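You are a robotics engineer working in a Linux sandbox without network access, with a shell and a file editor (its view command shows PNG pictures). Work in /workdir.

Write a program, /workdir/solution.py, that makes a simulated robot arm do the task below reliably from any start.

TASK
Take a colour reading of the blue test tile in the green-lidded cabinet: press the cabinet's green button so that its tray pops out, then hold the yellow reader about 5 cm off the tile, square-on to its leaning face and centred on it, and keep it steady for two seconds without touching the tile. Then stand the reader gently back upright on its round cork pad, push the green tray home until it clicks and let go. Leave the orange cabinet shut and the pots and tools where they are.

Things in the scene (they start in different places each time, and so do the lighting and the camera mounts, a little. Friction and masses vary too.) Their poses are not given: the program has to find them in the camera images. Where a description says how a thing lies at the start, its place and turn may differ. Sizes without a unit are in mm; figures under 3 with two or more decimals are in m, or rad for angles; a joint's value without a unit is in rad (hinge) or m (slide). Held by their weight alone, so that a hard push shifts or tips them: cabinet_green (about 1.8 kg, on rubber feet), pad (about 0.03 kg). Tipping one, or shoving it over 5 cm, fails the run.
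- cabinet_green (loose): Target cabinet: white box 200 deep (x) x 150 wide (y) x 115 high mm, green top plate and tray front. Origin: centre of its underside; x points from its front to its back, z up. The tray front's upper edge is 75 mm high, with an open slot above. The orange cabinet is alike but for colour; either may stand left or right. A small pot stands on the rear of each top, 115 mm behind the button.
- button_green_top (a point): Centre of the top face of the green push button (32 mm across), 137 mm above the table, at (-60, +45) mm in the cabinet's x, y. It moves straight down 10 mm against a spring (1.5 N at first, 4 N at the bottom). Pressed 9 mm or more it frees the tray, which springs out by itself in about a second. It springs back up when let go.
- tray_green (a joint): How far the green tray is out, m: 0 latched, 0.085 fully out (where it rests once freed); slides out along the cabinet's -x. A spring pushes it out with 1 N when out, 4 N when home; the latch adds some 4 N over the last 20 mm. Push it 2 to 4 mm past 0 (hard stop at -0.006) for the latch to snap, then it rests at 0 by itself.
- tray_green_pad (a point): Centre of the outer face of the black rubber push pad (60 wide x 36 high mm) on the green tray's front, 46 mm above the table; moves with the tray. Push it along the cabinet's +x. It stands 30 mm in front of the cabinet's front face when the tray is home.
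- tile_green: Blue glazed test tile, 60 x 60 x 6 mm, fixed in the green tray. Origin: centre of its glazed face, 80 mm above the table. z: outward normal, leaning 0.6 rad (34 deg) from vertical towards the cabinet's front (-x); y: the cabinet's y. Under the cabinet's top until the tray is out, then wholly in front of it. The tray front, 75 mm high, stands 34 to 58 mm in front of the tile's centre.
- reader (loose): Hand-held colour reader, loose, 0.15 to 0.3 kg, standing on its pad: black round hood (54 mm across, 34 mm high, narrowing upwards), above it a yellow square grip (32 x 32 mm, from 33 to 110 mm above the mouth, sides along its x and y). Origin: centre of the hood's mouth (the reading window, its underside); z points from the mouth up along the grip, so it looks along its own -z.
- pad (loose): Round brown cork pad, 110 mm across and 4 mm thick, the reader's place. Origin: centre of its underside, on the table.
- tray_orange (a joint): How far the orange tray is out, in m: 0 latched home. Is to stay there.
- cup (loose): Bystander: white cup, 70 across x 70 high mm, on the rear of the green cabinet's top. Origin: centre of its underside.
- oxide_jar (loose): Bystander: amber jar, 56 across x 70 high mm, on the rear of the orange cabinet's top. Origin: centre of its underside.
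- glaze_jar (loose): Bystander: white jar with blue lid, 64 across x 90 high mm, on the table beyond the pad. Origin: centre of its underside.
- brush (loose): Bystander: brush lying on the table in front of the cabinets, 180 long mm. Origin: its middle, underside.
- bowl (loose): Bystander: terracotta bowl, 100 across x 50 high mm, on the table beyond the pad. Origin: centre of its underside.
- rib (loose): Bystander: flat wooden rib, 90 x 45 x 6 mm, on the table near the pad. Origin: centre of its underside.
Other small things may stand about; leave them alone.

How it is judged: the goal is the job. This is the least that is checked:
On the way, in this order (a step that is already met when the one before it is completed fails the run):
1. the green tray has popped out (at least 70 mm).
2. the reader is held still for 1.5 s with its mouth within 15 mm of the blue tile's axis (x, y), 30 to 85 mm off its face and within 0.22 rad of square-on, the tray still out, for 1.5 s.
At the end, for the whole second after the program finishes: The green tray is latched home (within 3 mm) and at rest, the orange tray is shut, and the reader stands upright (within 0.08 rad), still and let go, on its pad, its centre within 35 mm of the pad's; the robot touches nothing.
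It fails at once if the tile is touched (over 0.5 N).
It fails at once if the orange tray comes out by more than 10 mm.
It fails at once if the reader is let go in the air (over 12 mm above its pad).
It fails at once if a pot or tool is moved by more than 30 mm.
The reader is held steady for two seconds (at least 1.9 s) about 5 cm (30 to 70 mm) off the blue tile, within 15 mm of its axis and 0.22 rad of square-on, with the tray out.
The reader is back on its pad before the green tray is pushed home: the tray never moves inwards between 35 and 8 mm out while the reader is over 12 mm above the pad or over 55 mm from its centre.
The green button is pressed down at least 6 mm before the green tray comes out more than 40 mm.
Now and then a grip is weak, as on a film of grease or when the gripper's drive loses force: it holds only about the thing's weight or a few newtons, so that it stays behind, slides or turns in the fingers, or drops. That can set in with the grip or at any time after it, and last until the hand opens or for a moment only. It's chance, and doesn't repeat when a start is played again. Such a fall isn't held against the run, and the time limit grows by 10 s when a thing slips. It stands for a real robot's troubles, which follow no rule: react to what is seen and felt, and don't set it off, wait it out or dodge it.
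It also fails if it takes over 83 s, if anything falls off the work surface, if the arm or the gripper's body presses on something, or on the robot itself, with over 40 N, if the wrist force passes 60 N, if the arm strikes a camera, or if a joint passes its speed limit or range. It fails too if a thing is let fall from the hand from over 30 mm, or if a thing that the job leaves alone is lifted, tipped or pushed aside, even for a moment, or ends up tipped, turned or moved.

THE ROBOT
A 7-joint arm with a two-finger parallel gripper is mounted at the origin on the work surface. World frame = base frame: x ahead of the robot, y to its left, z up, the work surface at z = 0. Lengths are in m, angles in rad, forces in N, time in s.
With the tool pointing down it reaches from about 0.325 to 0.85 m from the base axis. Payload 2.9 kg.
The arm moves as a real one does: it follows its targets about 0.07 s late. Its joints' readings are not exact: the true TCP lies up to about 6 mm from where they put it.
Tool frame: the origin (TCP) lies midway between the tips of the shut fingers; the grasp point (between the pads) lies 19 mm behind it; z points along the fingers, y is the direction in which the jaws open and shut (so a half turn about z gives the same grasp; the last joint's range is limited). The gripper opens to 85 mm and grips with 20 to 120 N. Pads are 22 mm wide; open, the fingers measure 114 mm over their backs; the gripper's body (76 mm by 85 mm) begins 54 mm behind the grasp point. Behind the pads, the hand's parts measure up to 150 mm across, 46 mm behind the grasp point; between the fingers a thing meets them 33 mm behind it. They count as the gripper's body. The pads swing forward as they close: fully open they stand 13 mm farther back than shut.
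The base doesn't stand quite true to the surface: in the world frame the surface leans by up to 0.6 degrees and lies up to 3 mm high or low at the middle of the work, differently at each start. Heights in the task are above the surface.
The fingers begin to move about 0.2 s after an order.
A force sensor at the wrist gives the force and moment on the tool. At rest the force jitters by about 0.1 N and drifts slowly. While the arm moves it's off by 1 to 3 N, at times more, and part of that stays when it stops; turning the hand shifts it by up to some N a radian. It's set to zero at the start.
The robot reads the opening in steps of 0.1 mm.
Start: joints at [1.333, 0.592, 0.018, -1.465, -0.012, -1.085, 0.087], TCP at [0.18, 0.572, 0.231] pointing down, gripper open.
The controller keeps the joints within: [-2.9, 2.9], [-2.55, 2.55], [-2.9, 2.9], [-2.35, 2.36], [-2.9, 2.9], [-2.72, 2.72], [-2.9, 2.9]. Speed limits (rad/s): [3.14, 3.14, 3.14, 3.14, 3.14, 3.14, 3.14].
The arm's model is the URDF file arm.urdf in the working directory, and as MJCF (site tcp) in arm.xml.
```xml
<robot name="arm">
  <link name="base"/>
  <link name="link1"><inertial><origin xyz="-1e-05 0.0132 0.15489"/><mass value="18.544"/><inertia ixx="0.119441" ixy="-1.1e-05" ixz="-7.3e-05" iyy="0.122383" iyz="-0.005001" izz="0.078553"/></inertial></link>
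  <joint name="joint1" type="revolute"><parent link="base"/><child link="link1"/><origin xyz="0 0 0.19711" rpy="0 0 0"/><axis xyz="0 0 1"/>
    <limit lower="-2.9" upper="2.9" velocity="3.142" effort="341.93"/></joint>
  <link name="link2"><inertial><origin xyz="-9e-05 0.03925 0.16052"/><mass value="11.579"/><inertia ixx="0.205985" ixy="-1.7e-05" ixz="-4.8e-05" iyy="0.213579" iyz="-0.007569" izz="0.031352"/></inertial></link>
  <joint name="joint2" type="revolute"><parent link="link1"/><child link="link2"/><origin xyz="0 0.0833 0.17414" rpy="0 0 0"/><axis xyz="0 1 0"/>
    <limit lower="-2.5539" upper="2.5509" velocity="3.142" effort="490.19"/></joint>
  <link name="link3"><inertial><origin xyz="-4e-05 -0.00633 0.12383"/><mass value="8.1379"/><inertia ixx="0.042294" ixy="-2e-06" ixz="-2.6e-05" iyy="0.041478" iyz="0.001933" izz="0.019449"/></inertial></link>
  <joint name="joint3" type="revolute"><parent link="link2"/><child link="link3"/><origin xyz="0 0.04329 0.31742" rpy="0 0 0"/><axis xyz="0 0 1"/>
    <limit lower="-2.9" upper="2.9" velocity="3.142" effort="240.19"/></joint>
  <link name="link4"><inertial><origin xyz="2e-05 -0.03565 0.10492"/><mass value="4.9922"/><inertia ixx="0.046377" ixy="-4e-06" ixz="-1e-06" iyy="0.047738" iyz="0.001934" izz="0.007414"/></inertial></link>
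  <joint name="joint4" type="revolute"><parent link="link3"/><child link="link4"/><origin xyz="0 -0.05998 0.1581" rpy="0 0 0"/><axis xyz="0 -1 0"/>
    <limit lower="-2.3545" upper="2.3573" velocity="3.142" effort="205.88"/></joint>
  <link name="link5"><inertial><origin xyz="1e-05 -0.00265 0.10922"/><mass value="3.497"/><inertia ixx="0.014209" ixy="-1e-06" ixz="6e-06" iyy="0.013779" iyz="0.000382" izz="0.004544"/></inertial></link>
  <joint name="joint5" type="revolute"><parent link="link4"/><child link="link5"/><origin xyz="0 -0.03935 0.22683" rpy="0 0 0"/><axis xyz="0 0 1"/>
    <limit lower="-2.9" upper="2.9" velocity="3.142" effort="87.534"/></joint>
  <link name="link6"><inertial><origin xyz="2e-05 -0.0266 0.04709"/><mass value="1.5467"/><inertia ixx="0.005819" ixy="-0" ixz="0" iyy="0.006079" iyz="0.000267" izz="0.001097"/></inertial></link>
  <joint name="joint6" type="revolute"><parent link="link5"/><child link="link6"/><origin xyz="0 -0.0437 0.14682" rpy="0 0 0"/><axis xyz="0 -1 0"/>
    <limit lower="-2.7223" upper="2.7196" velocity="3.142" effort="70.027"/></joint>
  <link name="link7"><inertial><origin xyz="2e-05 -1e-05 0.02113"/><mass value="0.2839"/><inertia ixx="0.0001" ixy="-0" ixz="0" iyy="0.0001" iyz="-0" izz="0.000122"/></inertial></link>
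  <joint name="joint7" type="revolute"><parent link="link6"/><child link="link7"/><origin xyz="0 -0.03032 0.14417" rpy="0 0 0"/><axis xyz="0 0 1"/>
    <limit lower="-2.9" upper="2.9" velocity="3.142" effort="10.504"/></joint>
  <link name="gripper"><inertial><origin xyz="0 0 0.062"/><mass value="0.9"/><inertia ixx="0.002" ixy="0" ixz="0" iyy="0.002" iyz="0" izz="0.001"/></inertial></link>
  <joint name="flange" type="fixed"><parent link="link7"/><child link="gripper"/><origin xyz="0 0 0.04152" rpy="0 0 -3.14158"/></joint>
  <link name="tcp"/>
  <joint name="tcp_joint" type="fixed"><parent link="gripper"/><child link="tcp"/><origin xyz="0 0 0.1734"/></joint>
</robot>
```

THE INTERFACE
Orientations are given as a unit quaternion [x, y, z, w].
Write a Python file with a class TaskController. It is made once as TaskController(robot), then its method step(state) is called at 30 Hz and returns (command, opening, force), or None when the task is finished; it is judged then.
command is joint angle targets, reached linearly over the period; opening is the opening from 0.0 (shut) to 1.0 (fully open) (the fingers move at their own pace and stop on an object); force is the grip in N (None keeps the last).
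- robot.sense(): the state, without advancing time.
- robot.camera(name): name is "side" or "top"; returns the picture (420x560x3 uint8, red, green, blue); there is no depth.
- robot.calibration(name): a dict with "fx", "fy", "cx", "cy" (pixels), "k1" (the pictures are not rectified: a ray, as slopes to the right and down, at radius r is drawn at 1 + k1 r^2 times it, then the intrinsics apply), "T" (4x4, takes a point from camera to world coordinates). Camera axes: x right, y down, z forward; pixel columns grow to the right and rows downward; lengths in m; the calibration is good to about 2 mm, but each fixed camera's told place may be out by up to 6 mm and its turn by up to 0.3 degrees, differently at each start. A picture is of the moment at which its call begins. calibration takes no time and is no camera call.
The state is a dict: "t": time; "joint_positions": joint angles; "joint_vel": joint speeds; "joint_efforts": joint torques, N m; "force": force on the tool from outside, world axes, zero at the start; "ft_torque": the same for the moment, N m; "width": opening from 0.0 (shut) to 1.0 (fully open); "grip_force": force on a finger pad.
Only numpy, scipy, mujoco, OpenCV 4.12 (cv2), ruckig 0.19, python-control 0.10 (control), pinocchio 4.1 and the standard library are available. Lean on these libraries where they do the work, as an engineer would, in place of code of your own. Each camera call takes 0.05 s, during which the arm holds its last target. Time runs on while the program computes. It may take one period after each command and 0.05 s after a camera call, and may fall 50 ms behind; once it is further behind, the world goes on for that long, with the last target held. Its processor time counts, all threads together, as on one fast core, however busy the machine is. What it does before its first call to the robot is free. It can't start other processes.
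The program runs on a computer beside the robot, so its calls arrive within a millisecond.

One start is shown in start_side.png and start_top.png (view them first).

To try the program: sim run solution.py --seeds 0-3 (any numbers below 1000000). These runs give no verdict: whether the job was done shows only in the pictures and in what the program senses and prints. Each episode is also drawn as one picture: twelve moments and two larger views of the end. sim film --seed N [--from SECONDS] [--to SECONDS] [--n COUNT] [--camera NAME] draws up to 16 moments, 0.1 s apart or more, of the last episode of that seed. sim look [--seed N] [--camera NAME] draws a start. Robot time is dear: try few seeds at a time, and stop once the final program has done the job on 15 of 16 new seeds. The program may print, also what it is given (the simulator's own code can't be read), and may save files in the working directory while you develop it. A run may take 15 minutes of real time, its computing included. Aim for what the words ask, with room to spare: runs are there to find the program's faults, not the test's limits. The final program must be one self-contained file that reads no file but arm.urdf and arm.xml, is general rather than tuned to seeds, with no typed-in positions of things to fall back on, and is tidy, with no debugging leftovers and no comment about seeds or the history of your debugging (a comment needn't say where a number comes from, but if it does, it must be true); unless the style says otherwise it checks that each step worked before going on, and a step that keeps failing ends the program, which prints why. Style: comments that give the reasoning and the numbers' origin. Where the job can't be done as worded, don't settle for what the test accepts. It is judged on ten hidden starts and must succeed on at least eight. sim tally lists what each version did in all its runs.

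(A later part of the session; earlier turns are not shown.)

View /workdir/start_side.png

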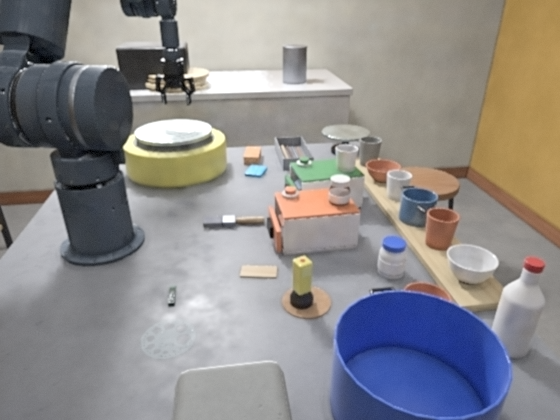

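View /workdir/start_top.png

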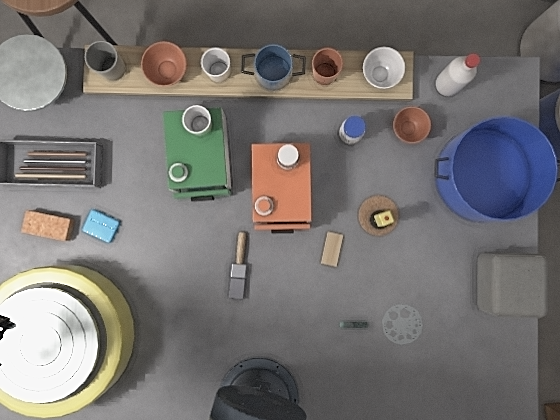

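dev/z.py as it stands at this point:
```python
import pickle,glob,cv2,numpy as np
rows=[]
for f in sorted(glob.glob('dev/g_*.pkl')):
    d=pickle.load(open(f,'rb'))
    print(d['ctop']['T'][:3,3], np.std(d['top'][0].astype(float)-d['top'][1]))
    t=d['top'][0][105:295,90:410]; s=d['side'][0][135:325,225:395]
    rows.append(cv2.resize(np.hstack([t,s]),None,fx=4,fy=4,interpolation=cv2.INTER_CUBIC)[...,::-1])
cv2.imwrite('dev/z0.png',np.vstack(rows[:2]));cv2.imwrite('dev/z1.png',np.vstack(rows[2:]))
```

```bash
cd /workdir; cat > solution.py <<'E'
"""Take a colour reading of the blue tile in the green cabinet.

The steps: line both cameras up with the arm by showing them the fingertips, press the
button, pick the reader up, hold it off the tile, stand it on its pad, push the tray home.

Things are found by laying the outline of their known shape over a colour map of a picture
and moving it until it fits. The job is written as generators that yield once per control
period. Poses are 4x4 matrices; units are m, rad, N and s.
"""
from functools import cached_property
from itertools import product

import cv2
import mujoco
import numpy as np
from scipy.interpolate import CubicSpline
from scipy.optimize import minimize
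from scipy.spatial.transform import Rotation

PERIOD = 1 / 30

# Sizes from the task, in the cabinet's frame where they belong to it.
CABINET_HALF = (0.100, 0.075)
CABINET_TOP = 0.115
BUTTON = (-0.060, 0.045, 0.137)
BUTTON_STROKE = 0.010
POT_X, POT_TOP = 0.055, 0.185        # 115 mm behind the button, 70 mm high
TRAY_STROKE = 0.085
TRAY_OVERTRAVEL = 0.006              # from latched to the hard stop
PUSH_PAD_X = -0.130 - TRAY_STROKE    # the push pad's face when the tray is out
PUSH_PAD_TOP = 0.064
TILE = (PUSH_PAD_X + 0.058, 0.0, 0.080)
TILE_LEAN = 0.6
STANDOFF = 0.050
PAD_RADIUS, PAD_TOP = 0.055, 0.004
GRIP_SIDE = 0.032
JAW_SPAN = 0.085
FINGER_HALF_WIDTH = 0.011

# With the hand in line with the reader, the wrist would have to come nearer the shoulder at
# the tile than the elbow allows. Gripping at the tile's own lean leaves the hand upright there.
GRASP_ANGLE = TILE_LEAN
# Gripped this far above its mouth, the reader's top corner is 27 mm behind the grasp point,
# short of the 33 mm at which it would meet the hand.
GRASP_HEIGHT = 0.088
GRASP_DEPTH = 0.017                  # grasp point to TCP: 19 mm shut, a little less on the grip
GRIP_FORCE = 70.0
OPEN = 0.85                          # 20 mm of room on either side of the reader's grip
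CLEARANCE = 0.025                    # kept from things in passing; the arm strays by about 6 mm
BUMP_FORCE = 20.0                    # well above the sensor's error in motion, half the 40 N limit


class Failure(Exception):
    """A step cannot be done; the message says why."""


class Slip(Exception):
    """The reader has moved in the fingers, or the grip has gone weak."""


class Lost(Exception):
    """The reader is not in the fingers."""


# ---------------------------------------------------------------- geometry

def shift(x=0.0, y=0.0, z=0.0):
    pose = np.eye(4)
    pose[:3, 3] = x, y, z
    return pose


def turn(x=0.0, y=0.0, z=0.0):
    """A pose that turns by the given rotation vector."""
    pose = np.eye(4)
    pose[:3, :3] = cv2.Rodrigues(np.array([x, y, z], float))[0]
    return pose


def placed(pose, points):
    return np.asarray(points) @ pose[:3, :3].T + pose[:3, 3]


def rotation_between(start, end):
    """The rotation vector, in world axes, that turns one pose into the other."""
    return Rotation.from_matrix(end[:3, :3] @ start[:3, :3].T).as_rotvec()


def tilt(pose):
    """The angle between a pose's z axis and the vertical."""
    return np.arccos(np.clip(pose[2, 2], -1, 1))


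def box(half_x, half_y, low, high):
    return np.array(list(product((-half_x, half_x), (-half_y, half_y), (low, high))))


def circle(radius, z):
    angles = np.linspace(0, 2 * np.pi, 20, endpoint=False)
    return np.c_[radius * np.cos(angles), radius * np.sin(angles), np.full(20, z)]


inv = np.linalg.inv
DOWN = turn(x=np.pi)                 # the hand pointing down, its jaws along y
GRIP_SHAPE = box(GRIP_SIDE / 2, GRIP_SIDE / 2, 0.033, 0.110)
HOOD_SHAPE = np.vstack([circle(0.027, 0), circle(0.027, 0.010), circle(0.021, 0.034)])

# Spheres (x, y, z, radius) that stand for the hand and wrist, and for the reader, in planning.
HAND_SPHERES = np.array(
    [(0, side * y, z, r) for side in (-1, 1)
     for y, z, r in ((0.042, -0.022, 0.014), (0.054, -0.065, 0.022))]
    + [(0, 0, -0.012, 0.012), (0, 0, -0.36, 0.08)]
    + [(0, 0, z, 0.046) for z in (-0.11, -0.16, -0.22, -0.28)])
READER_SPHERES = np.array([(0, 0, 0.018, 0.030), (0, 0, 0.060, 0.022), (0, 0, 0.095, 0.022)])


class Arm:
    """Kinematics. The spare seventh freedom is spent on keeping joint 3 at zero (elbow up)."""

    def __init__(self):
        self.model = mujoco.MjModel.from_xml_path("arm.xml")
        self.data = mujoco.MjData(self.model)
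        self.limits = np.abs(self.model.jnt_range).min(axis=1) - 0.03

    def pose(self, joints):
        self.data.qpos[:] = joints
        mujoco.mj_kinematics(self.model, self.data)
        pose = shift(*self.data.site_xpos[0])
        pose[:3, :3] = self.data.site_xmat[0].reshape(3, 3)
        return pose

    def solve(self, goal, near=None):
        """Joint angles for a hand pose, or None if it is out of reach."""
        if near is None:
            bearing = np.arctan2(goal[1, 3], goal[0, 3])
            jaws = np.arctan2(goal[0, 1], -goal[1, 1])
            near = bearing, 0.5, 0, -1.7, 0, -0.94, bearing - jaws
        joints = np.array(near, float)
        jacobian = np.zeros((7, 7))
        jacobian[6, 2] = 1
        for _ in range(40):
            pose = self.pose(joints)
            error = np.r_[goal[:3, 3] - pose[:3, 3], rotation_between(pose, goal), -joints[2]]
            if np.abs(error).max() < 2e-5:
                joints = (joints + np.pi) % (2 * np.pi) - np.pi
                # Joint 6 stays bent one way, clear of the wrist's singularity at zero.
                usable = np.all(np.abs(joints) < self.limits) and joints[3] < -0.3 > joints[5]
                return joints if usable else None
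            mujoco.mj_comPos(self.model, self.data)
            mujoco.mj_jacSite(self.model, self.data, jacobian[:3], jacobian[3:6], 0)
            step = np.linalg.solve(jacobian.T @ jacobian + 1e-5 * np.eye(7), jacobian.T @ error)
            joints += step * min(1, 0.4 / np.abs(step).max())
        return None


# ---------------------------------------------------------------- vision

def ramp(values, low, high):
    return np.clip((values - low) / (high - low), 0, 1).astype(np.float32)


class Camera:
    def __init__(self, calibration):
        self.focal = np.array([calibration["fx"], calibration["fy"]])
        self.centre = np.array([calibration["cx"], calibration["cy"]])
        self.k1 = calibration["k1"]
        pose = np.array(calibration["T"])
        self.axes, self.position = pose[:3, :3], pose[:3, 3]

    def project(self, points):
        local = (np.asarray(points) - self.position) @ self.axes
        slopes = local[..., :2] / local[..., 2:]
        stretch = 1 + self.k1 * (slopes ** 2).sum(axis=-1, keepdims=True)
        return slopes * stretch * self.focal + self.centre

    def locate(self, pixels, height):
        """Where the rays through the pixels pass the given height."""
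        slopes = drawn = (np.asarray(pixels, float) - self.centre) / self.focal
        for _ in range(3):
            slopes = drawn / (1 + self.k1 * (slopes ** 2).sum(axis=-1, keepdims=True))
        rays = np.concatenate([slopes, np.ones_like(slopes[..., :1])], axis=-1) @ self.axes.T
        return self.position + rays * (height - self.position[2]) / rays[..., 2:]


class Picture:
    """One camera picture, with maps (0 to 1) of how much each pixel shows a given colour."""

    def __init__(self, camera, image):
        self.camera = camera
        # The grey table fills most of both views, so its median sets exposure and white balance.
        grey = np.median(image[200:400:4, 100:400:4].reshape(-1, 3), axis=0).astype(np.float32)
        smooth = cv2.GaussianBlur(image.astype(np.float32), (0, 0), 0.6)
        self.r, self.g, self.b = (channel / level for channel, level in zip(cv2.split(smooth), grey))

    def _share(self, excess):
        """A colour difference freed of shading; the 0.3 keeps noise in dark pixels down."""
        return excess / (self.g + 0.3)

    @cached_property
    def dark(self):
        return 1 - ramp(np.maximum(np.maximum(self.r, self.g), self.b), 0.32, 0.66)

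    @cached_property
    def green(self):
        return ramp(self._share(self.g - np.maximum(self.r, self.b)), 0.02, 0.22)

    @cached_property
    def orange(self):
        return ramp(self._share(self.r - self.g), 0.15, 0.45)

    @cached_property
    def blue(self):
        return ramp(self._share(self.b - self.r), 0.05, 0.35)

    @cached_property
    def brown(self):
        return ramp(self._share(self.r - self.b), 0.04, 0.26)

    @cached_property
    def yellow(self):
        """Green over blue, less a penalty for leaning to red (cork, wood) or to green."""
        redness = self.r - self.g
        excess = self.g - self.b - np.maximum(0.6 * redness, -1.5 * redness)
        return ramp(self._share(excess), 0.03, 0.17) * (1 - self.dark)


class Patch:
    """An enlarged cut-out around a point, for scoring outlines to a fraction of a pixel."""

    ZOOM = 3

    def __init__(self, camera, point, radius):
        self.camera = camera
        self.size = 2 * int(radius * camera.focal[0] / np.linalg.norm(point - camera.position)) + 1
        self.middle = np.round(camera.project(point))

    def cut(self, values):
        crop = cv2.getRectSubPix(values, (self.size, self.size), tuple(self.middle))
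        return cv2.resize(crop, None, fx=self.ZOOM, fy=self.ZOOM, interpolation=cv2.INTER_LINEAR)

    def mask(self, points, offset=0.0):
        """The outline of a convex shape, filled; the offset moves it, in pixels."""
        pixels = self.camera.project(points) + offset - self.middle + self.size / 2
        corners = np.round((pixels * self.ZOOM - 0.5) * 16).astype(np.int32)
        mask = np.zeros((self.size * self.ZOOM,) * 2, np.uint8)
        return cv2.fillConvexPoly(mask, cv2.convexHull(corners), 1, shift=4)

    def total(self, values, mask):
        """The sum of a cut-out's values under a mask, in the picture's own pixels."""
        return cv2.mean(values, mask)[0] * cv2.countNonZero(mask) / self.ZOOM ** 2


def climb(score, start, steps):
    """The parameters near the start that score best, to a twentieth of the given steps."""
    start, steps = np.array(start, float), np.array(steps, float)
    simplex = np.vstack([np.zeros(len(start)), np.eye(len(start))])
    result = minimize(lambda u: -score(start + u * steps), simplex[0], method="Nelder-Mead",
                      options=dict(initial_simplex=simplex, xatol=0.05, fatol=0.5, maxfev=250))
    return start + result.x * steps


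def fit_shape(picture, colour, shape, guess, may_turn=True):
    """Slide a shape over the table to cover a colour. Returns its pose and the share covered."""
    points = placed(guess, shape)
    middle = points.mean(axis=0)
    patch = Patch(picture.camera, middle, np.linalg.norm(points - middle, axis=1).max() + 0.03)
    evidence = patch.cut(2 * colour - 1)

    def pose(p):
        return shift(p[0], p[1]) @ guess @ turn(z=p[2] if may_turn else 0)

    def score(p):
        return patch.total(evidence, patch.mask(placed(pose(p), shape)))

    steps = (0.005, 0.005, 0.08)[:3 if may_turn else 2]
    best = pose(climb(score, climb(score, np.zeros(len(steps)), steps), np.multiply(steps, 0.4)))
    return best, (1 + cv2.mean(evidence, patch.mask(placed(best, shape)))[0]) / 2


def within_reach(points):
    return (points[..., 0] > 0.1) & (np.hypot(points[..., 0], points[..., 1]) < 0.85)


def find_cabinet(top, colour, name):
    """Fit the coloured top plate. The fronts face the robot, which settles the half turn."""
    density = cv2.blur(colour, (55, 75))    # the plate's size in the top picture
    pixels = np.mgrid[0:colour.shape[1]:3, 0:colour.shape[0]:3].reshape(2, -1).T
    points = top.camera.locate(pixels, CABINET_TOP)
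    x, y, _ = points[np.argmax(density[pixels[:, 1], pixels[:, 0]] * within_reach(points))]
    plate = box(*CABINET_HALF, CABINET_TOP, CABINET_TOP)
    pose, cover = fit_shape(top, colour, plate, shift(x, y))
    if cover < 0.55:                        # the pot and the button's ring hide about a fifth
        raise Failure(f"the {name} cabinet is not in the top picture")
    return pose


def find_tall_things(top, known):
    """Other strongly coloured things, as (pose, radius, height).

    One picture gives no heights, so each is taken to be 1.5 times as tall as wide, up to 0.2 m.
    """
    strong = np.maximum(np.maximum(top.blue, top.orange), top.yellow) > 0.9
    strong = cv2.morphologyEx(strong.astype(np.uint8), cv2.MORPH_OPEN, np.ones((11, 11)))
    things = []
    for outline in cv2.findContours(strong, cv2.RETR_EXTERNAL, cv2.CHAIN_APPROX_SIMPLE)[0]:
        points = top.camera.locate(outline[:, 0], 0.1)[:, :2].astype(np.float32)
        centre, radius = cv2.minEnclosingCircle(points)
        if all(np.linalg.norm(pose[:2, 3] - centre) > size for pose, size in known):
            things.append((shift(*centre), radius, min(3 * radius, 0.2)))
    return things


def fingertip_offset(picture, hand):
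    """How many pixels the shut fingertips lie from where the calibration puts them, or None.

    The dark tip has to fill its outline and leave a band around it light.
    """
    patch = Patch(picture.camera, hand[:3, 3], 0.06)
    evidence = patch.cut(2 * picture.dark - 1)
    tip = placed(hand, box(FINGER_HALF_WIDTH, 0.0075, -0.022, 0))
    band = placed(hand, box(FINGER_HALF_WIDTH + 0.007, 0.0145, -0.018, 0.007))

    def score(offset):
        inside = patch.mask(tip, offset)
        around = patch.mask(band, offset) > inside
        return patch.total(evidence, inside) - patch.total(evidence, around.view(np.uint8))

    # The stated errors of camera and arm add up to about 20 mm, or 8 pixels.
    offset = climb(score, max(product(range(-8, 9, 2), repeat=2), key=score), (1, 1))
    ideal = cv2.countNonZero(patch.mask(band)) / patch.ZOOM ** 2
    return offset if score(offset) > 0.45 * ideal else None


class ReaderView:
    """Scores poses of the reader against one picture: yellow for the grip, dark for the hood."""

    def __init__(self, picture, point, radius, empty=None, hand=None):
        """`empty` shows the scene without the reader; `hand` is the pose of a hand that holds it."""
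        self.patch = patch = Patch(picture.camera, point, radius)
        yellow, dark = patch.cut(picture.yellow), patch.cut(picture.dark)
        self.grip, self.hood = 2 * yellow - 1, 2 * dark - 1
        if empty is not None:
            # A colour that was there anyway says nothing either way.
            self.grip -= yellow * patch.cut(empty.yellow)
            self.hood -= dark * patch.cut(empty.dark)
        if hand is not None:
            # The black hand is no hood, and may hide the grip.
            fingers = patch.mask(placed(hand, box(0.016, 0.032, -0.05, 0.003)))
            covered = fingers | patch.mask(placed(hand, box(0.026, 0.07, -0.16, -0.04)))
            self.grip += covered * dark
            self.hood -= covered * dark

    def masks(self, pose):
        grip, hood = (self.patch.mask(placed(pose, shape)) for shape in (GRIP_SHAPE, HOOD_SHAPE))
        if (self.patch.camera.position - pose[:3, 3]) @ pose[:3, 2] > 0.033:
            return grip, (hood > grip).view(np.uint8)
        return (grip > hood).view(np.uint8), hood

    def score(self, pose):
        grip, hood = self.masks(pose)
        return self.patch.total(self.grip, grip) + self.patch.total(self.hood, hood)

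    def match(self, pose):
        """The score per pixel: 1 for a perfect fit, -1 if nothing of the reader is there."""
        area = sum(map(cv2.countNonZero, self.masks(pose))) / self.patch.ZOOM ** 2
        return self.score(pose) / max(area, 1)


def find_reader(top, side, table):
    """The pose of the reader, standing or lying anywhere within reach."""
    spots = cv2.GaussianBlur(top.yellow, (0, 0), 4) - cv2.GaussianBlur(top.yellow, (0, 0), 12)
    peaks = np.argwhere((spots == cv2.dilate(spots, np.ones((25, 25)))) & (spots > 0.1))[:, ::-1]
    peaks = peaks[within_reach(top.camera.locate(peaks, table))]
    # Poses about the middle of the grip, with that point's height. Lying, the reader rests on
    # the hood's rim and the grip's end, which slopes it by 0.1 rad.
    middle = shift(z=-0.072)
    stances = [(turn(z=a), 0.072 + PAD_TOP) for a in np.arange(4) * np.pi / 8]
    stances += [(turn(z=a) @ turn(y=np.pi / 2 + 0.1), 0.020) for a in np.arange(16) * np.pi / 8]
    trials = []
    for pixel in sorted(peaks, key=lambda p: -spots[p[1], p[0]])[:5]:
        point = top.camera.locate(pixel, table + 0.04)
        views = [ReaderView(picture, point, 0.11) for picture in (top, side)]
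        for stance, height in stances:
            pose = shift(*top.camera.locate(pixel, table + height)) @ stance
            trials.append((sum(view.match(pose @ middle) for view in views), pose, views))
    if not trials:
        raise Failure("the reader is not in the top picture")
    _, guess, (above, beside) = max(trials, key=lambda trial: trial[0])

    def pose(p):
        return shift(*(guess[:3, 3] + p[:3])) @ turn(z=p[3]) @ shift(*-guess[:3, 3]) @ guess @ middle

    def score(p):
        # Both cameras see x and may differ in it by a little (p[4]), which must not blur the turn.
        found = pose(p)
        penalty = (p[2] / 0.002) ** 2 + (p[4] / 0.002) ** 2
        return 2 * above.score(found) + beside.score(shift(x=p[4]) @ found) - penalty

    steps = np.array([0.004, 0.004, 0.003, 0.2, 0.003])
    found = pose(climb(score, climb(score, np.zeros(5), steps), steps / 2))
    if above.match(found) < -0.1:
        raise Failure("nothing in the pictures fits the reader standing or lying on the table")
    return found


def find_pad(top, reader):
    """Fit the cork disc under the reader, counting what the reader hides as neither way."""
    hidden = np.zeros(top.brown.shape, np.uint8)
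    outline = top.camera.project(placed(reader, np.vstack([GRIP_SHAPE, HOOD_SHAPE])))
    cv2.fillConvexPoly(hidden, cv2.convexHull(np.round(outline).astype(np.int32)), 1)
    colour = np.where(cv2.dilate(hidden, np.ones((3, 3))), np.float32(0.5), top.brown)
    pad, cover = fit_shape(top, colour, circle(PAD_RADIUS, 0), shift(*reader[:3, 3]), False)
    if cover < 0.55:
        raise Failure("the reader does not stand on a cork pad")
    return pad


# ---------------------------------------------------------------- the job

class TaskController:
    def __init__(self, robot):
        cv2.setNumThreads(1)
        self.arm = Arm()
        self.robot = robot
        self.cameras = {name: Camera(robot.calibration(name)) for name in ("top", "side")}
        self.state = robot.sense()
        self.target = np.array(self.state["joint_positions"])
        self.lookout = self.target.copy()   # the start pose leaves both cameras a free view
        self.opening = 1.0
        self.hold = None                    # the reader's pose in the hand, while it is held
        self.obstacles = []
        self.cabinet = self.tile = self.pad = self.empty = None
        self.job = self.run()

    def step(self, state):
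        self.state = state
        try:
            next(self.job)
        except StopIteration:
            self.say("done")
            return None
        except Failure as reason:
            self.say(f"giving up: {reason}")
            return None
        return self.target, self.opening, GRIP_FORCE

    def say(self, text):
        print(f"{self.state['t']:5.1f} s  {text}")

    def run(self):
        reader = yield from self.survey()
        yield from self.open_tray()
        yield from self.use_reader(reader)
        yield from self.close_tray()

    # ------------------------------------------------------------ sensing

    @property
    def hand(self):
        return self.arm.pose(self.state["joint_positions"])

    @property
    def goal(self):
        return self.arm.pose(self.target)

    def look(self, name):
        return Picture(self.cameras[name], self.robot.camera(name))

    def force_at_rest(self):
        """The sensor keeps part of its error after a move, so each touch gets its own zero."""
        samples = []
        for _ in range(4):
            yield
            samples.append(self.state["force"])
        return np.mean(samples, axis=0)

    # ------------------------------------------------------------ moving

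    def wait(self, seconds):
        for _ in range(round(seconds / PERIOD)):
            yield

    def settle(self):
        """Wait for the arm to come within a millimetre of its target and stop, 1 s at most."""
        for _ in range(30):
            yield
            error = np.linalg.norm(self.hand[:3, 3] - self.goal[:3, 3])
            if error < 0.001 and np.abs(self.state["joint_vel"]).max() < 0.015:
                return

    def follow(self, path, speed):
        """Run through joint waypoints on a minimum-jerk profile; stop on meeting something."""
        spline = CubicSpline(np.linspace(0, 1, len(path)), path)

        def sample(count):
            u = np.linspace(0, 1, count + 1)
            return spline(u ** 3 * (10 - 15 * u + 6 * u ** 2))

        # Stretch a trial run of one second until joints and TCP keep to their limits.
        joints = sample(30)
        points = np.array([self.arm.pose(q)[:3, 3] for q in joints])
        pace = 1.0 if self.hold is None else 0.7

        def peak(values, order, norm):
            return np.linalg.norm(np.diff(values, order, axis=0), norm, axis=1).max() * 30 ** order

        duration = max(0.4, peak(points, 1, 2) / speed, peak(joints, 1, np.inf) / (1.8 * pace),
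                       np.sqrt(peak(points, 2, 2) / 2.5) / pace,
                       np.sqrt(peak(joints, 2, np.inf) / 5.0) / pace)
        before = self.state["force"]
        for self.target in sample(int(duration / PERIOD) + 1)[1:]:
            yield
            force = np.linalg.norm(self.state["force"])
            if force > max(BUMP_FORCE, np.linalg.norm(before) + 10):
                self.target = np.array(self.state["joint_positions"])
                yield
                raise Failure("the hand ran into something")

    def straight(self, goal, speed=0.25):
        start, path = self.goal, [self.target]
        rotation = rotation_between(start, goal)
        for u in np.linspace(0, 1, 7)[1:]:
            pose = turn(*u * rotation) @ start
            pose[:3, 3] = (1 - u) * start[:3, 3] + u * goal[:3, 3]
            path.append(self.solve(pose, path[-1]))
        yield from self.follow(path, speed)

    def creep(self, direction, distance, speed, done):
        """Advance at a steady speed until done() holds; returns whether it came to that."""
        start = self.goal
        for travelled in np.arange(0, distance, speed * PERIOD):
            self.target = self.solve(shift(*np.multiply(direction, travelled)) @ start, self.target)
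            yield
            if done():
                return True
        return False

    def solve(self, pose, near=None):
        joints = self.arm.solve(pose, near)
        if joints is None:
            raise Failure(f"the arm cannot reach {np.round(pose[:3, 3], 3)}")
        return joints

    def clearance(self, hand):
        """The least distance from the hand, and the reader if held, to the known things."""
        centres, radii = placed(hand, HAND_SPHERES[:, :3]), HAND_SPHERES[:, 3]
        if self.hold is not None:
            centres = np.vstack([centres, placed(hand @ self.hold, READER_SPHERES[:, :3])])
            radii = np.r_[radii, READER_SPHERES[:, 3]]
        least = (centres[:, 2] - radii).min()
        for to_local, half, radius, height in self.obstacles:
            local = placed(to_local, centres)
            beside = np.linalg.norm(np.maximum(np.abs(local[:, :2]) - half, 0), axis=1) - radius
            above = local[:, 2] - height
            outside = np.hypot(np.maximum(beside, 0), np.maximum(above, 0))
            least = min(least, (outside + np.minimum(np.maximum(beside, above), 0) - radii).min())
        return least

    def travel(self, end):
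        """Swing to the given joint angles, bowing the path inwards or upwards to clear things.

        Inwards is tried first: a reader carried past the cabinets cannot fall on them.
        """
        u = np.linspace(0, 1, 21)[:, None]
        direct = (1 - u) * self.target + u * end
        middle = self.arm.pose(direct[10])
        inwards = -middle[:2, 3] / np.linalg.norm(middle[:2, 3])
        wanted = min(CLEARANCE, *(self.clearance(self.arm.pose(q)) - 0.003 for q in direct[::20]))
        options = []
        for rise, bow in product((0, 0.03, 0.07, 0.12, 0.18), (0, 0.06, 0.12)):
            via = self.arm.solve(shift(*bow * inwards, rise) @ middle, direct[10])
            if via is None:
                continue
            path = direct + (1 - (2 * u - 1) ** 4) * (via - direct[10])
            if np.all(np.abs(path) < self.arm.limits):
                options.append((min(self.clearance(self.arm.pose(q)) for q in path), path))
                if options[-1][0] >= wanted:
                    break
        room, path = max(options, key=lambda option: option[0], default=(-1, None))
        if room < wanted - 0.02:
            raise Failure("there is no free path")
        yield from self.follow(path, 0.9 if self.hold is None else 0.45)

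    def stand_back(self):
        """Go to the lookout and return a picture from each camera."""
        yield from self.travel(self.lookout)
        return self.look("top"), self.look("side")

    # ------------------------------------------------------------ the scene

    def survey(self):
        """Find the things in the arm's own coordinates; returns the reader's pose."""
        top, side = self.look("top"), self.look("side")
        self.map_cabinets(top)
        yield from self.line_up_cameras(top, side)
        orange = self.map_cabinets(top)
        reader = find_reader(top, side, table=0.0)
        self.pad = find_pad(top, reader)
        known = (self.cabinet, 0.1), (orange, 0.1), (self.pad, PAD_RADIUS)
        for pose, radius, height in find_tall_things(top, known):
            self.obstacles.append((inv(pose), (0, 0), radius, height))
        return reader

    def map_cabinets(self, top):
        """Start the list of obstacles, each a rounded box (frame, half sizes, radius, height)."""
        self.cabinet = find_cabinet(top, top.green, "green")
        orange = find_cabinet(top, top.orange, "orange")
        self.obstacles = [(inv(self.cabinet @ shift(x=-0.158)), (0.058, 0.075), 0, 0.097)]
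        for pose in self.cabinet, orange:
            self.obstacles += [(inv(pose @ shift(x=-0.015)), (0.115, 0.075), 0, CABINET_TOP),
                               (inv(pose @ shift(*BUTTON[:2])), (0, 0), 0.026, BUTTON[2]),
                               (inv(pose @ shift(x=POT_X)), (0, 0.025), 0.035, POT_TOP)]
        return orange

    def line_up_cameras(self, top, side):
        """Shift each camera's picture centre so that it sees the fingertips where the arm says.

        Camera and arm errors together can exceed the 15 mm allowed at the tile, so this is done
        close to it, with the hand leaning out of the top camera's way, against a light backdrop.
        """
        def darkness(point):
            return sum(Patch(picture.camera, point, 0.035).cut(picture.dark).mean()
                       for picture in (top, side))

        self.opening = 0.0
        points = placed(self.cabinet, list(product((-0.19, -0.24), (-0.06, 0, 0.06), (0.20, 0.24))))
        for point in sorted(points, key=darkness)[:3]:
            yield from self.travel(self.solve(shift(*point) @ turn(x=-0.7) @ turn(z=np.pi / 2) @ DOWN))
            yield from self.settle()
            offsets = {name: fingertip_offset(self.look(name), self.hand) for name in self.cameras}
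            if all(offset is not None for offset in offsets.values()):
                for name, offset in offsets.items():
                    self.cameras[name].centre += offset
                return
        raise Failure("the cameras cannot make out the fingertips")

    def find_tile(self, top):
        """The tile's pose if the tray is out, else None."""
        level = self.cabinet @ shift(*TILE)
        face = placed(turn(y=-TILE_LEAN), box(0.03, 0.03, 0, 0))
        found, cover = fit_shape(top, top.blue, face, level, may_turn=False)
        if cover < 0.5 or np.linalg.norm(found[:3, 3] - level[:3, 3]) > 0.012:
            return None
        return found @ turn(y=-TILE_LEAN)

    # ------------------------------------------------------------ the tray

    def open_tray(self):
        for _ in range(3):
            button = self.cabinet @ shift(*BUTTON) @ DOWN
            yield from self.travel(self.solve(shift(z=0.05) @ button))
            yield from self.straight(shift(z=0.012) @ button)
            yield from self.settle()
            zero = yield from self.force_at_rest()
            # The spring gives 4 N at the most, so 7 N means that the button has bottomed.
            bottomed = yield from self.creep((0, 0, -1), 0.036, 0.014,
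                                             lambda: self.state["force"][2] - zero[2] > 7)
            yield from self.wait(0.3)
            if bottomed:
                # This touch also tells how high the table is in the arm's coordinates.
                self.cabinet[2, 3] = self.hand[2, 3] - (BUTTON[2] - BUTTON_STROKE)
            yield from self.straight(shift(z=0.07) @ button)
            top, self.empty = yield from self.stand_back()
            self.tile = self.find_tile(top)
            if self.tile is not None:
                self.say("the tray is out")
                return
            self.say("the tray did not come out")
        raise Failure("pressing the button does not free the tray")

    def close_tray(self):
        self.opening = 0.0
        for _ in range(3):
            yield from self.push_tray()
            top, side = yield from self.stand_back()
            if self.find_tile(top) is None:
                self.say("the tray is latched")
                if not self.stands_on_pad(find_reader(top, side, self.pad[2, 3] - PAD_TOP)):
                    raise Failure("the reader no longer stands on its pad")
                return
            self.say("the tray came out again")
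        raise Failure("the tray does not latch")

    def pushing_pose(self, x, z, lean):
        """The hand with its shut fingers against a push pad whose face is at x in the cabinet.

        Leaning forward it touches with its tip; leaning back, at the pad's upper edge.
        """
        lead = FINGER_HALF_WIDTH * np.cos(lean) + max(0, -np.tan(lean)) * (PUSH_PAD_TOP - z)
        return self.cabinet @ shift(x - lead, 0, z) @ turn(y=-lean) @ DOWN

    def push_tray(self):
        """Push the tray to its hard stop, and no farther.

        The latch takes about as much force as it takes to slide the cabinet. The fingers therefore
        wipe down the rubber pad as they push: their friction presses the cabinet onto its feet.
        """
        high, low = 0.056, 0.038            # on the pad, which spans 28 to 64 mm
        stroke = TRAY_STROKE + TRAY_OVERTRAVEL
        start_x = PUSH_PAD_X - 0.015

        def best_lean(x, z):
            # Leaning forward keeps the hand's body off the cabinet; the elbow may not allow it.
            for lean in np.arange(0.2, -0.41, -0.04):
                if self.arm.solve(self.pushing_pose(x - 0.004, z, lean)) is not None:
                    return lean
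            raise Failure("the tray is too near the robot to be pushed")

        first, last = best_lean(start_x, high), best_lean(PUSH_PAD_X + 0.05, high)
        start = self.pushing_pose(start_x, high, first)
        yield from self.travel(self.solve(shift(z=0.11) @ start))
        yield from self.straight(start)
        yield from self.settle()
        zero = yield from self.force_at_rest()
        forward = self.cabinet[:3, 0]
        x, face = start_x, None
        while x < (PUSH_PAD_X if face is None else face) + stroke + 0.003:
            gone = x - PUSH_PAD_X
            x += PERIOD * np.interp(gone, (0.005, 0.015, 0.05, 0.07), (0.02, 0.04, 0.04, 0.015))
            lean = np.interp(gone, (0.005, 0.05), (first, last))
            z = np.interp(gone, (0.03, stroke), (high, low))
            self.target = self.solve(self.pushing_pose(x, z, lean), self.target)
            yield
            # The finger pads feel the tray's 1 N spring clearly; the wrist sensor does not.
            if face is None and self.state["grip_force"] > 0.2:
                face = x - (self.goal[:3, 3] - self.hand[:3, 3]) @ forward
            if (zero - self.state["force"]) @ forward > 11:     # spring and latch give 8 N
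                break
        yield from self.wait(0.3)
        yield from self.straight(self.pushing_pose(x - 0.025, z, last), 0.06)
        yield from self.straight(shift(z=0.15) @ self.goal)

    # ------------------------------------------------------------ the reader

    def use_reader(self, reader):
        """Take the reading and stand the reader on its pad, starting over after a slip or fall."""
        read = False
        for _ in range(6):
            try:
                fit_to_read = yield from self.pick_up(reader)
                if fit_to_read and not read:
                    yield from self.take_reading()
                    read = True
                    self.say("the reading is taken")
                    yield from self.straight(self.goal @ self.hold @ shift(z=0.025) @ inv(self.hold))
            except Slip as reason:
                self.say(f"{reason}: putting it down to grip it anew")
            except Lost as reason:
                self.say(reason)
                self.hold = None
            reader = None
            if self.hold is not None:
                try:
                    reader = yield from self.put_down()
                except Lost as reason:
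                    self.say(reason)
            if reader is None:
                reader = yield from self.search()
            if read and self.stands_on_pad(reader):
                self.say("the reader stands on its pad")
                return
        raise Failure("the reader keeps slipping")

    def stands_on_pad(self, reader):
        return tilt(reader) < 0.08 and np.linalg.norm(reader[:2, 3] - self.pad[:2, 3]) < 0.025

    def search(self):
        self.hold, self.opening = None, OPEN
        yield from self.wait(0.5)
        yield from self.straight(shift(z=max(0.01, 0.19 - self.goal[2, 3])) @ self.goal)
        top, side = yield from self.stand_back()
        return find_reader(top, side, (self.cabinet[2, 3] + self.pad[2, 3] - PAD_TOP) / 2)

    def best_of(self, options, hover):
        """Of (cost, hand pose, ...) options, the cheapest that is in reach and has room."""
        rated = []
        for option in options:
            cost, hand = option[:2]
            joints = self.arm.solve(hand)
            if joints is not None and self.arm.solve(shift(z=hover) @ hand, joints) is not None:
                # With the jaws along y the side camera sees how the reader sits in them.
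                cramped = max(0, CLEARANCE - self.clearance(hand)) / CLEARANCE
                rated.append((cost + cramped + 0.2 * abs(hand[0, 1]) + 0.05 * abs(joints[6]), option))
        if not rated:
            raise Failure("no hand pose for the reader is within reach")
        return min(rated, key=lambda pair: pair[0])[1]

    def pick_up(self, reader):
        """Grip and lift the reader; returns whether this grip is the one for reading."""
        options = []
        angles = (GRASP_ANGLE, 0.2) if tilt(reader) < 0.5 else (0.8, 1.1, 1.4, 1.7, 1.9)
        for quarter, angle, flip in product(range(4), angles, (0, np.pi)):
            faced = reader @ turn(z=quarter * np.pi / 2)
            hand = faced @ shift(z=GRASP_HEIGHT) @ turn(y=angle) @ DOWN @ turn(z=flip)
            hand = hand @ shift(z=GRASP_DEPTH)
            if abs(hand[2, 1]) < 0.3 and hand[2, 2] < -0.6:
                # On a lying reader the fingertips' corners have to stay above the table.
                corner = hand[2, 3] - FINGER_HALF_WIDTH * abs(hand[2, 0])
                hand[2, 3] += max(0, self.cabinet[2, 3] + 0.007 - corner)
                usual = angle == GRASP_ANGLE and not flip
                options.append(((not usual) + 0.5 * abs(angle - GRASP_ANGLE), hand, faced, usual))
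        _, hand, reader, usual = self.best_of(options, hover=0.08)

        self.opening = OPEN
        yield from self.travel(self.solve(shift(z=0.08) @ hand))
        yield from self.straight(hand, 0.15)
        yield from self.settle()
        self.opening = 0.0
        yield from self.wait(0.7)
        self.hold = inv(hand) @ reader
        self.check_grip()
        # A short first lift shows a weak grip while the reader has nowhere to fall.
        yield from self.straight(shift(z=0.015) @ hand, 0.06)
        yield from self.settle()
        self.check_hold()
        yield from self.straight(shift(z=0.08) @ hand)
        return usual

    def check_grip(self):
        if abs(self.state["width"] * JAW_SPAN - GRIP_SIDE) > 0.008:
            raise Lost("the reader is not in the fingers")
        if self.state["grip_force"] < GRIP_FORCE / 3:
            raise Slip("the grip on the reader is weak")

    def measure_hold(self):
        """Update the reader's pose in the hand from the side picture; returns its mouth's shift.

        The jaws leave it three freedoms: two to slide, and one to swing about their axis.
        """
        if self.state["width"] * JAW_SPAN < GRIP_SIDE / 2:
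            raise Lost("the reader has fallen")
        hand, before = self.hand, self.hold
        picture = self.look("side")
        view = ReaderView(picture, placed(hand @ before, (0, 0, 0.04)), 0.10, self.empty, hand)

        def hold(p):
            # The swing is about the mouth, which the hood shows best.
            return before @ shift(p[0], 0, p[1]) @ turn(y=p[2])

        def score(p):
            # The grip has to pass between the pads, and the last pose stands if nothing is seen.
            across = placed(inv(hold(p)), (0, 0, -GRASP_DEPTH))[0]
            return view.score(hand @ hold(p)) - (across / 0.004) ** 2 - 10 * abs(p[2])

        arms = product(np.arange(-0.8, 0.81, 0.16), GRASP_HEIGHT + np.arange(-0.012, 0.037, 0.012))
        guesses = [(0, 0, 0)] + [(-length * np.sin(a), GRASP_HEIGHT - length * np.cos(a), a)
                                 for a, length in arms]
        best = climb(score, max(guesses, key=score), (0.003, 0.003, 0.06))
        self.hold = hold(best)
        return np.hypot(best[0], best[1])

    def check_hold(self):
        moved = self.measure_hold()
        self.check_grip()
        if moved > 0.010:                   # the cameras' remaining error is up to about 5 mm
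            raise Slip(f"the reader has slipped by {moved * 1000:.0f} mm")

    def take_reading(self):
        aim = self.tile @ shift(z=STANDOFF)
        yield from self.travel(self.solve(aim @ shift(z=0.03) @ inv(self.hold)))
        yield from self.settle()
        self.check_hold()
        for _ in range(3):
            yield from self.straight(aim @ inv(self.hold), 0.08)
            yield from self.settle()
            # Half a second over the two asked for covers the last of the arm's settling.
            since, first = self.state["t"], self.hand @ self.hold
            while True:
                self.check_hold()
                reader = self.hand @ self.hold
                if np.linalg.norm(reader[:3, 3] - first[:3, 3]) > 0.005:
                    break
                if self.state["t"] - since > 2.5:
                    return
                yield from self.wait(0.2)
        raise Slip("the reader does not keep still")

    def put_down(self):
        """Stand the reader on its pad and let go; returns its pose, or None if it is not seen."""
        reader = self.goal @ self.hold
        offset = reader[:3, 3] - self.pad[:3, 3]
        spot = shift(*reader[:2, 3], self.pad[2, 3])
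        if np.linalg.norm(offset[:2]) > 0.03 or offset[2] > 0.03 or tilt(reader) > 0.5:
            spot = self.pad
            stances = (spot @ turn(z=a) for a in np.arange(12) * np.pi / 6)
            _, hand = self.best_of([(0, shift(z=0.04) @ stance @ inv(self.hold))
                                    for stance in stances], hover=-0.04)
            yield from self.travel(self.solve(hand))
            yield from self.settle()
            self.measure_hold()

        for _ in range(3):
            reader = self.goal @ self.hold
            height = min(reader[2, 3] - spot[2, 3], 0.010)
            heading = np.arctan2(-reader[0, 1], reader[1, 1])
            yield from self.straight(spot @ shift(z=height) @ turn(z=heading) @ inv(self.hold), 0.1)
            yield from self.settle()
            zero = yield from self.force_at_rest()
            # The pad taking over the reader's weight is felt as at least 1.5 N.
            yield from self.creep((0, 0, -1), height + 0.008, 0.012,
                                  lambda: self.state["force"][2] - zero[2] > 2.5)
            self.measure_hold()
            reader = self.hand @ self.hold
            if reader[2, 3] - spot[2, 3] < 0.006 and tilt(reader) < 0.2:
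                break
            yield from self.straight(shift(z=0.01) @ self.goal, 0.1)
        else:
            raise Failure("the reader cannot be stood on its pad")

        self.hold, self.opening = None, OPEN
        yield from self.wait(0.6)
        yield from self.straight(shift(z=0.09) @ self.goal)
        reader = shift(*reader[:2, 3], spot[2, 3]) @ turn(z=heading)
        view = ReaderView(self.look("side"), placed(reader, (0, 0, 0.05)), 0.08)
        return reader if view.match(reader) > 0.2 else None
E
cat > dev/tv.py <<'E'
import sys; sys.path.insert(0,'/workdir')
from solution import *
import solution as S, pickle,glob,time
def overlay(im,cam,centre,shapes,half=32,z=5):
    u=np.round(cam.project(centre)); c=cv2.getRectSubPix(np.ascontiguousarray(im),(2*half+1,)*2,tuple(u)); c=cv2.resize(c,None,fx=z,fy=z,interpolation=cv2.INTER_CUBIC)[...,::-1].copy()
    for pts in shapes:
        p=((cam.project(pts)-u+half+.5)*z-.5).round().astype('i4'); cv2.polylines(c,[cv2.convexHull(p)],True,(255,0,255),1)
    return c
def grid(t,n):
    t=t+[t[0]*0]*(-len(t)%n); return np.vstack([np.hstack(t[i:i+n]) for i in range(0,len(t),n)])
if __name__=='__main__':
    t=[]
    for f in sorted(glob.glob('dev/g_*.pkl')):
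        d=pickle.load(open(f,'rb')); ct,cs=Camera(d['ctop']),Camera(d['cside'])
        t0=time.time(); top,side=Picture(ct,d['top'][0]),Picture(cs,d['side'][0])
        g=find_cabinet(top,top.green,'g'); o=find_cabinet(top,top.orange,'o'); t1=time.time(); r=find_reader(top,side,0); t2=time.time(); p=find_pad(top,r)
        print(t1-t0,t2-t1,r[:3,3],[(a[:2,3].round(2),round(b,2)) for a,b,c in find_tall_things(top,((g,.1),(o,.1),(p,.055)))])
        sh=[placed(r,GRIP_SHAPE),placed(r,HOOD_SHAPE),placed(p,circle(.055,0))]
        t+=[overlay(d['top'][0],ct,c[:3,3]+[0,0,.1],[placed(c,box(.1,.075,.115,.115)),placed(c@shift(*BUTTON),circle(.016,0))],49,4) for c in(g,o)]
        t+=[overlay(d[n][0],c,r[:3,3]+[0,0,.05],sh,hh,zz) for n,c,hh,zz in(('top',ct,16,12),('side',cs,49,4))]
    cv2.imwrite('dev/z.png',grid(t,4))
E
python3 dev/tv.py
```

View /workdir/dev/z.png

```text
Traceback (most recent call last):
  File "/workdir/dev/tv.py", line 16, in <module>
    g=find_cabinet(top,top.green,'g'); o=find_cabinet(top,top.orange,'o'); t1=time.time(); r=find_reader(top,side,0); t2=time.time(); p=find_pad(top,r)
                                         ~~~~~~~~~~~~^^^^^^^^^^^^^^^^^^^^
  File "/workdir/solution.py", line 293, in find_cabinet
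    raise Failure(f"the {name} cabinet is not in the top picture")
solution.Failure: the o cabinet is not in the top picture
```

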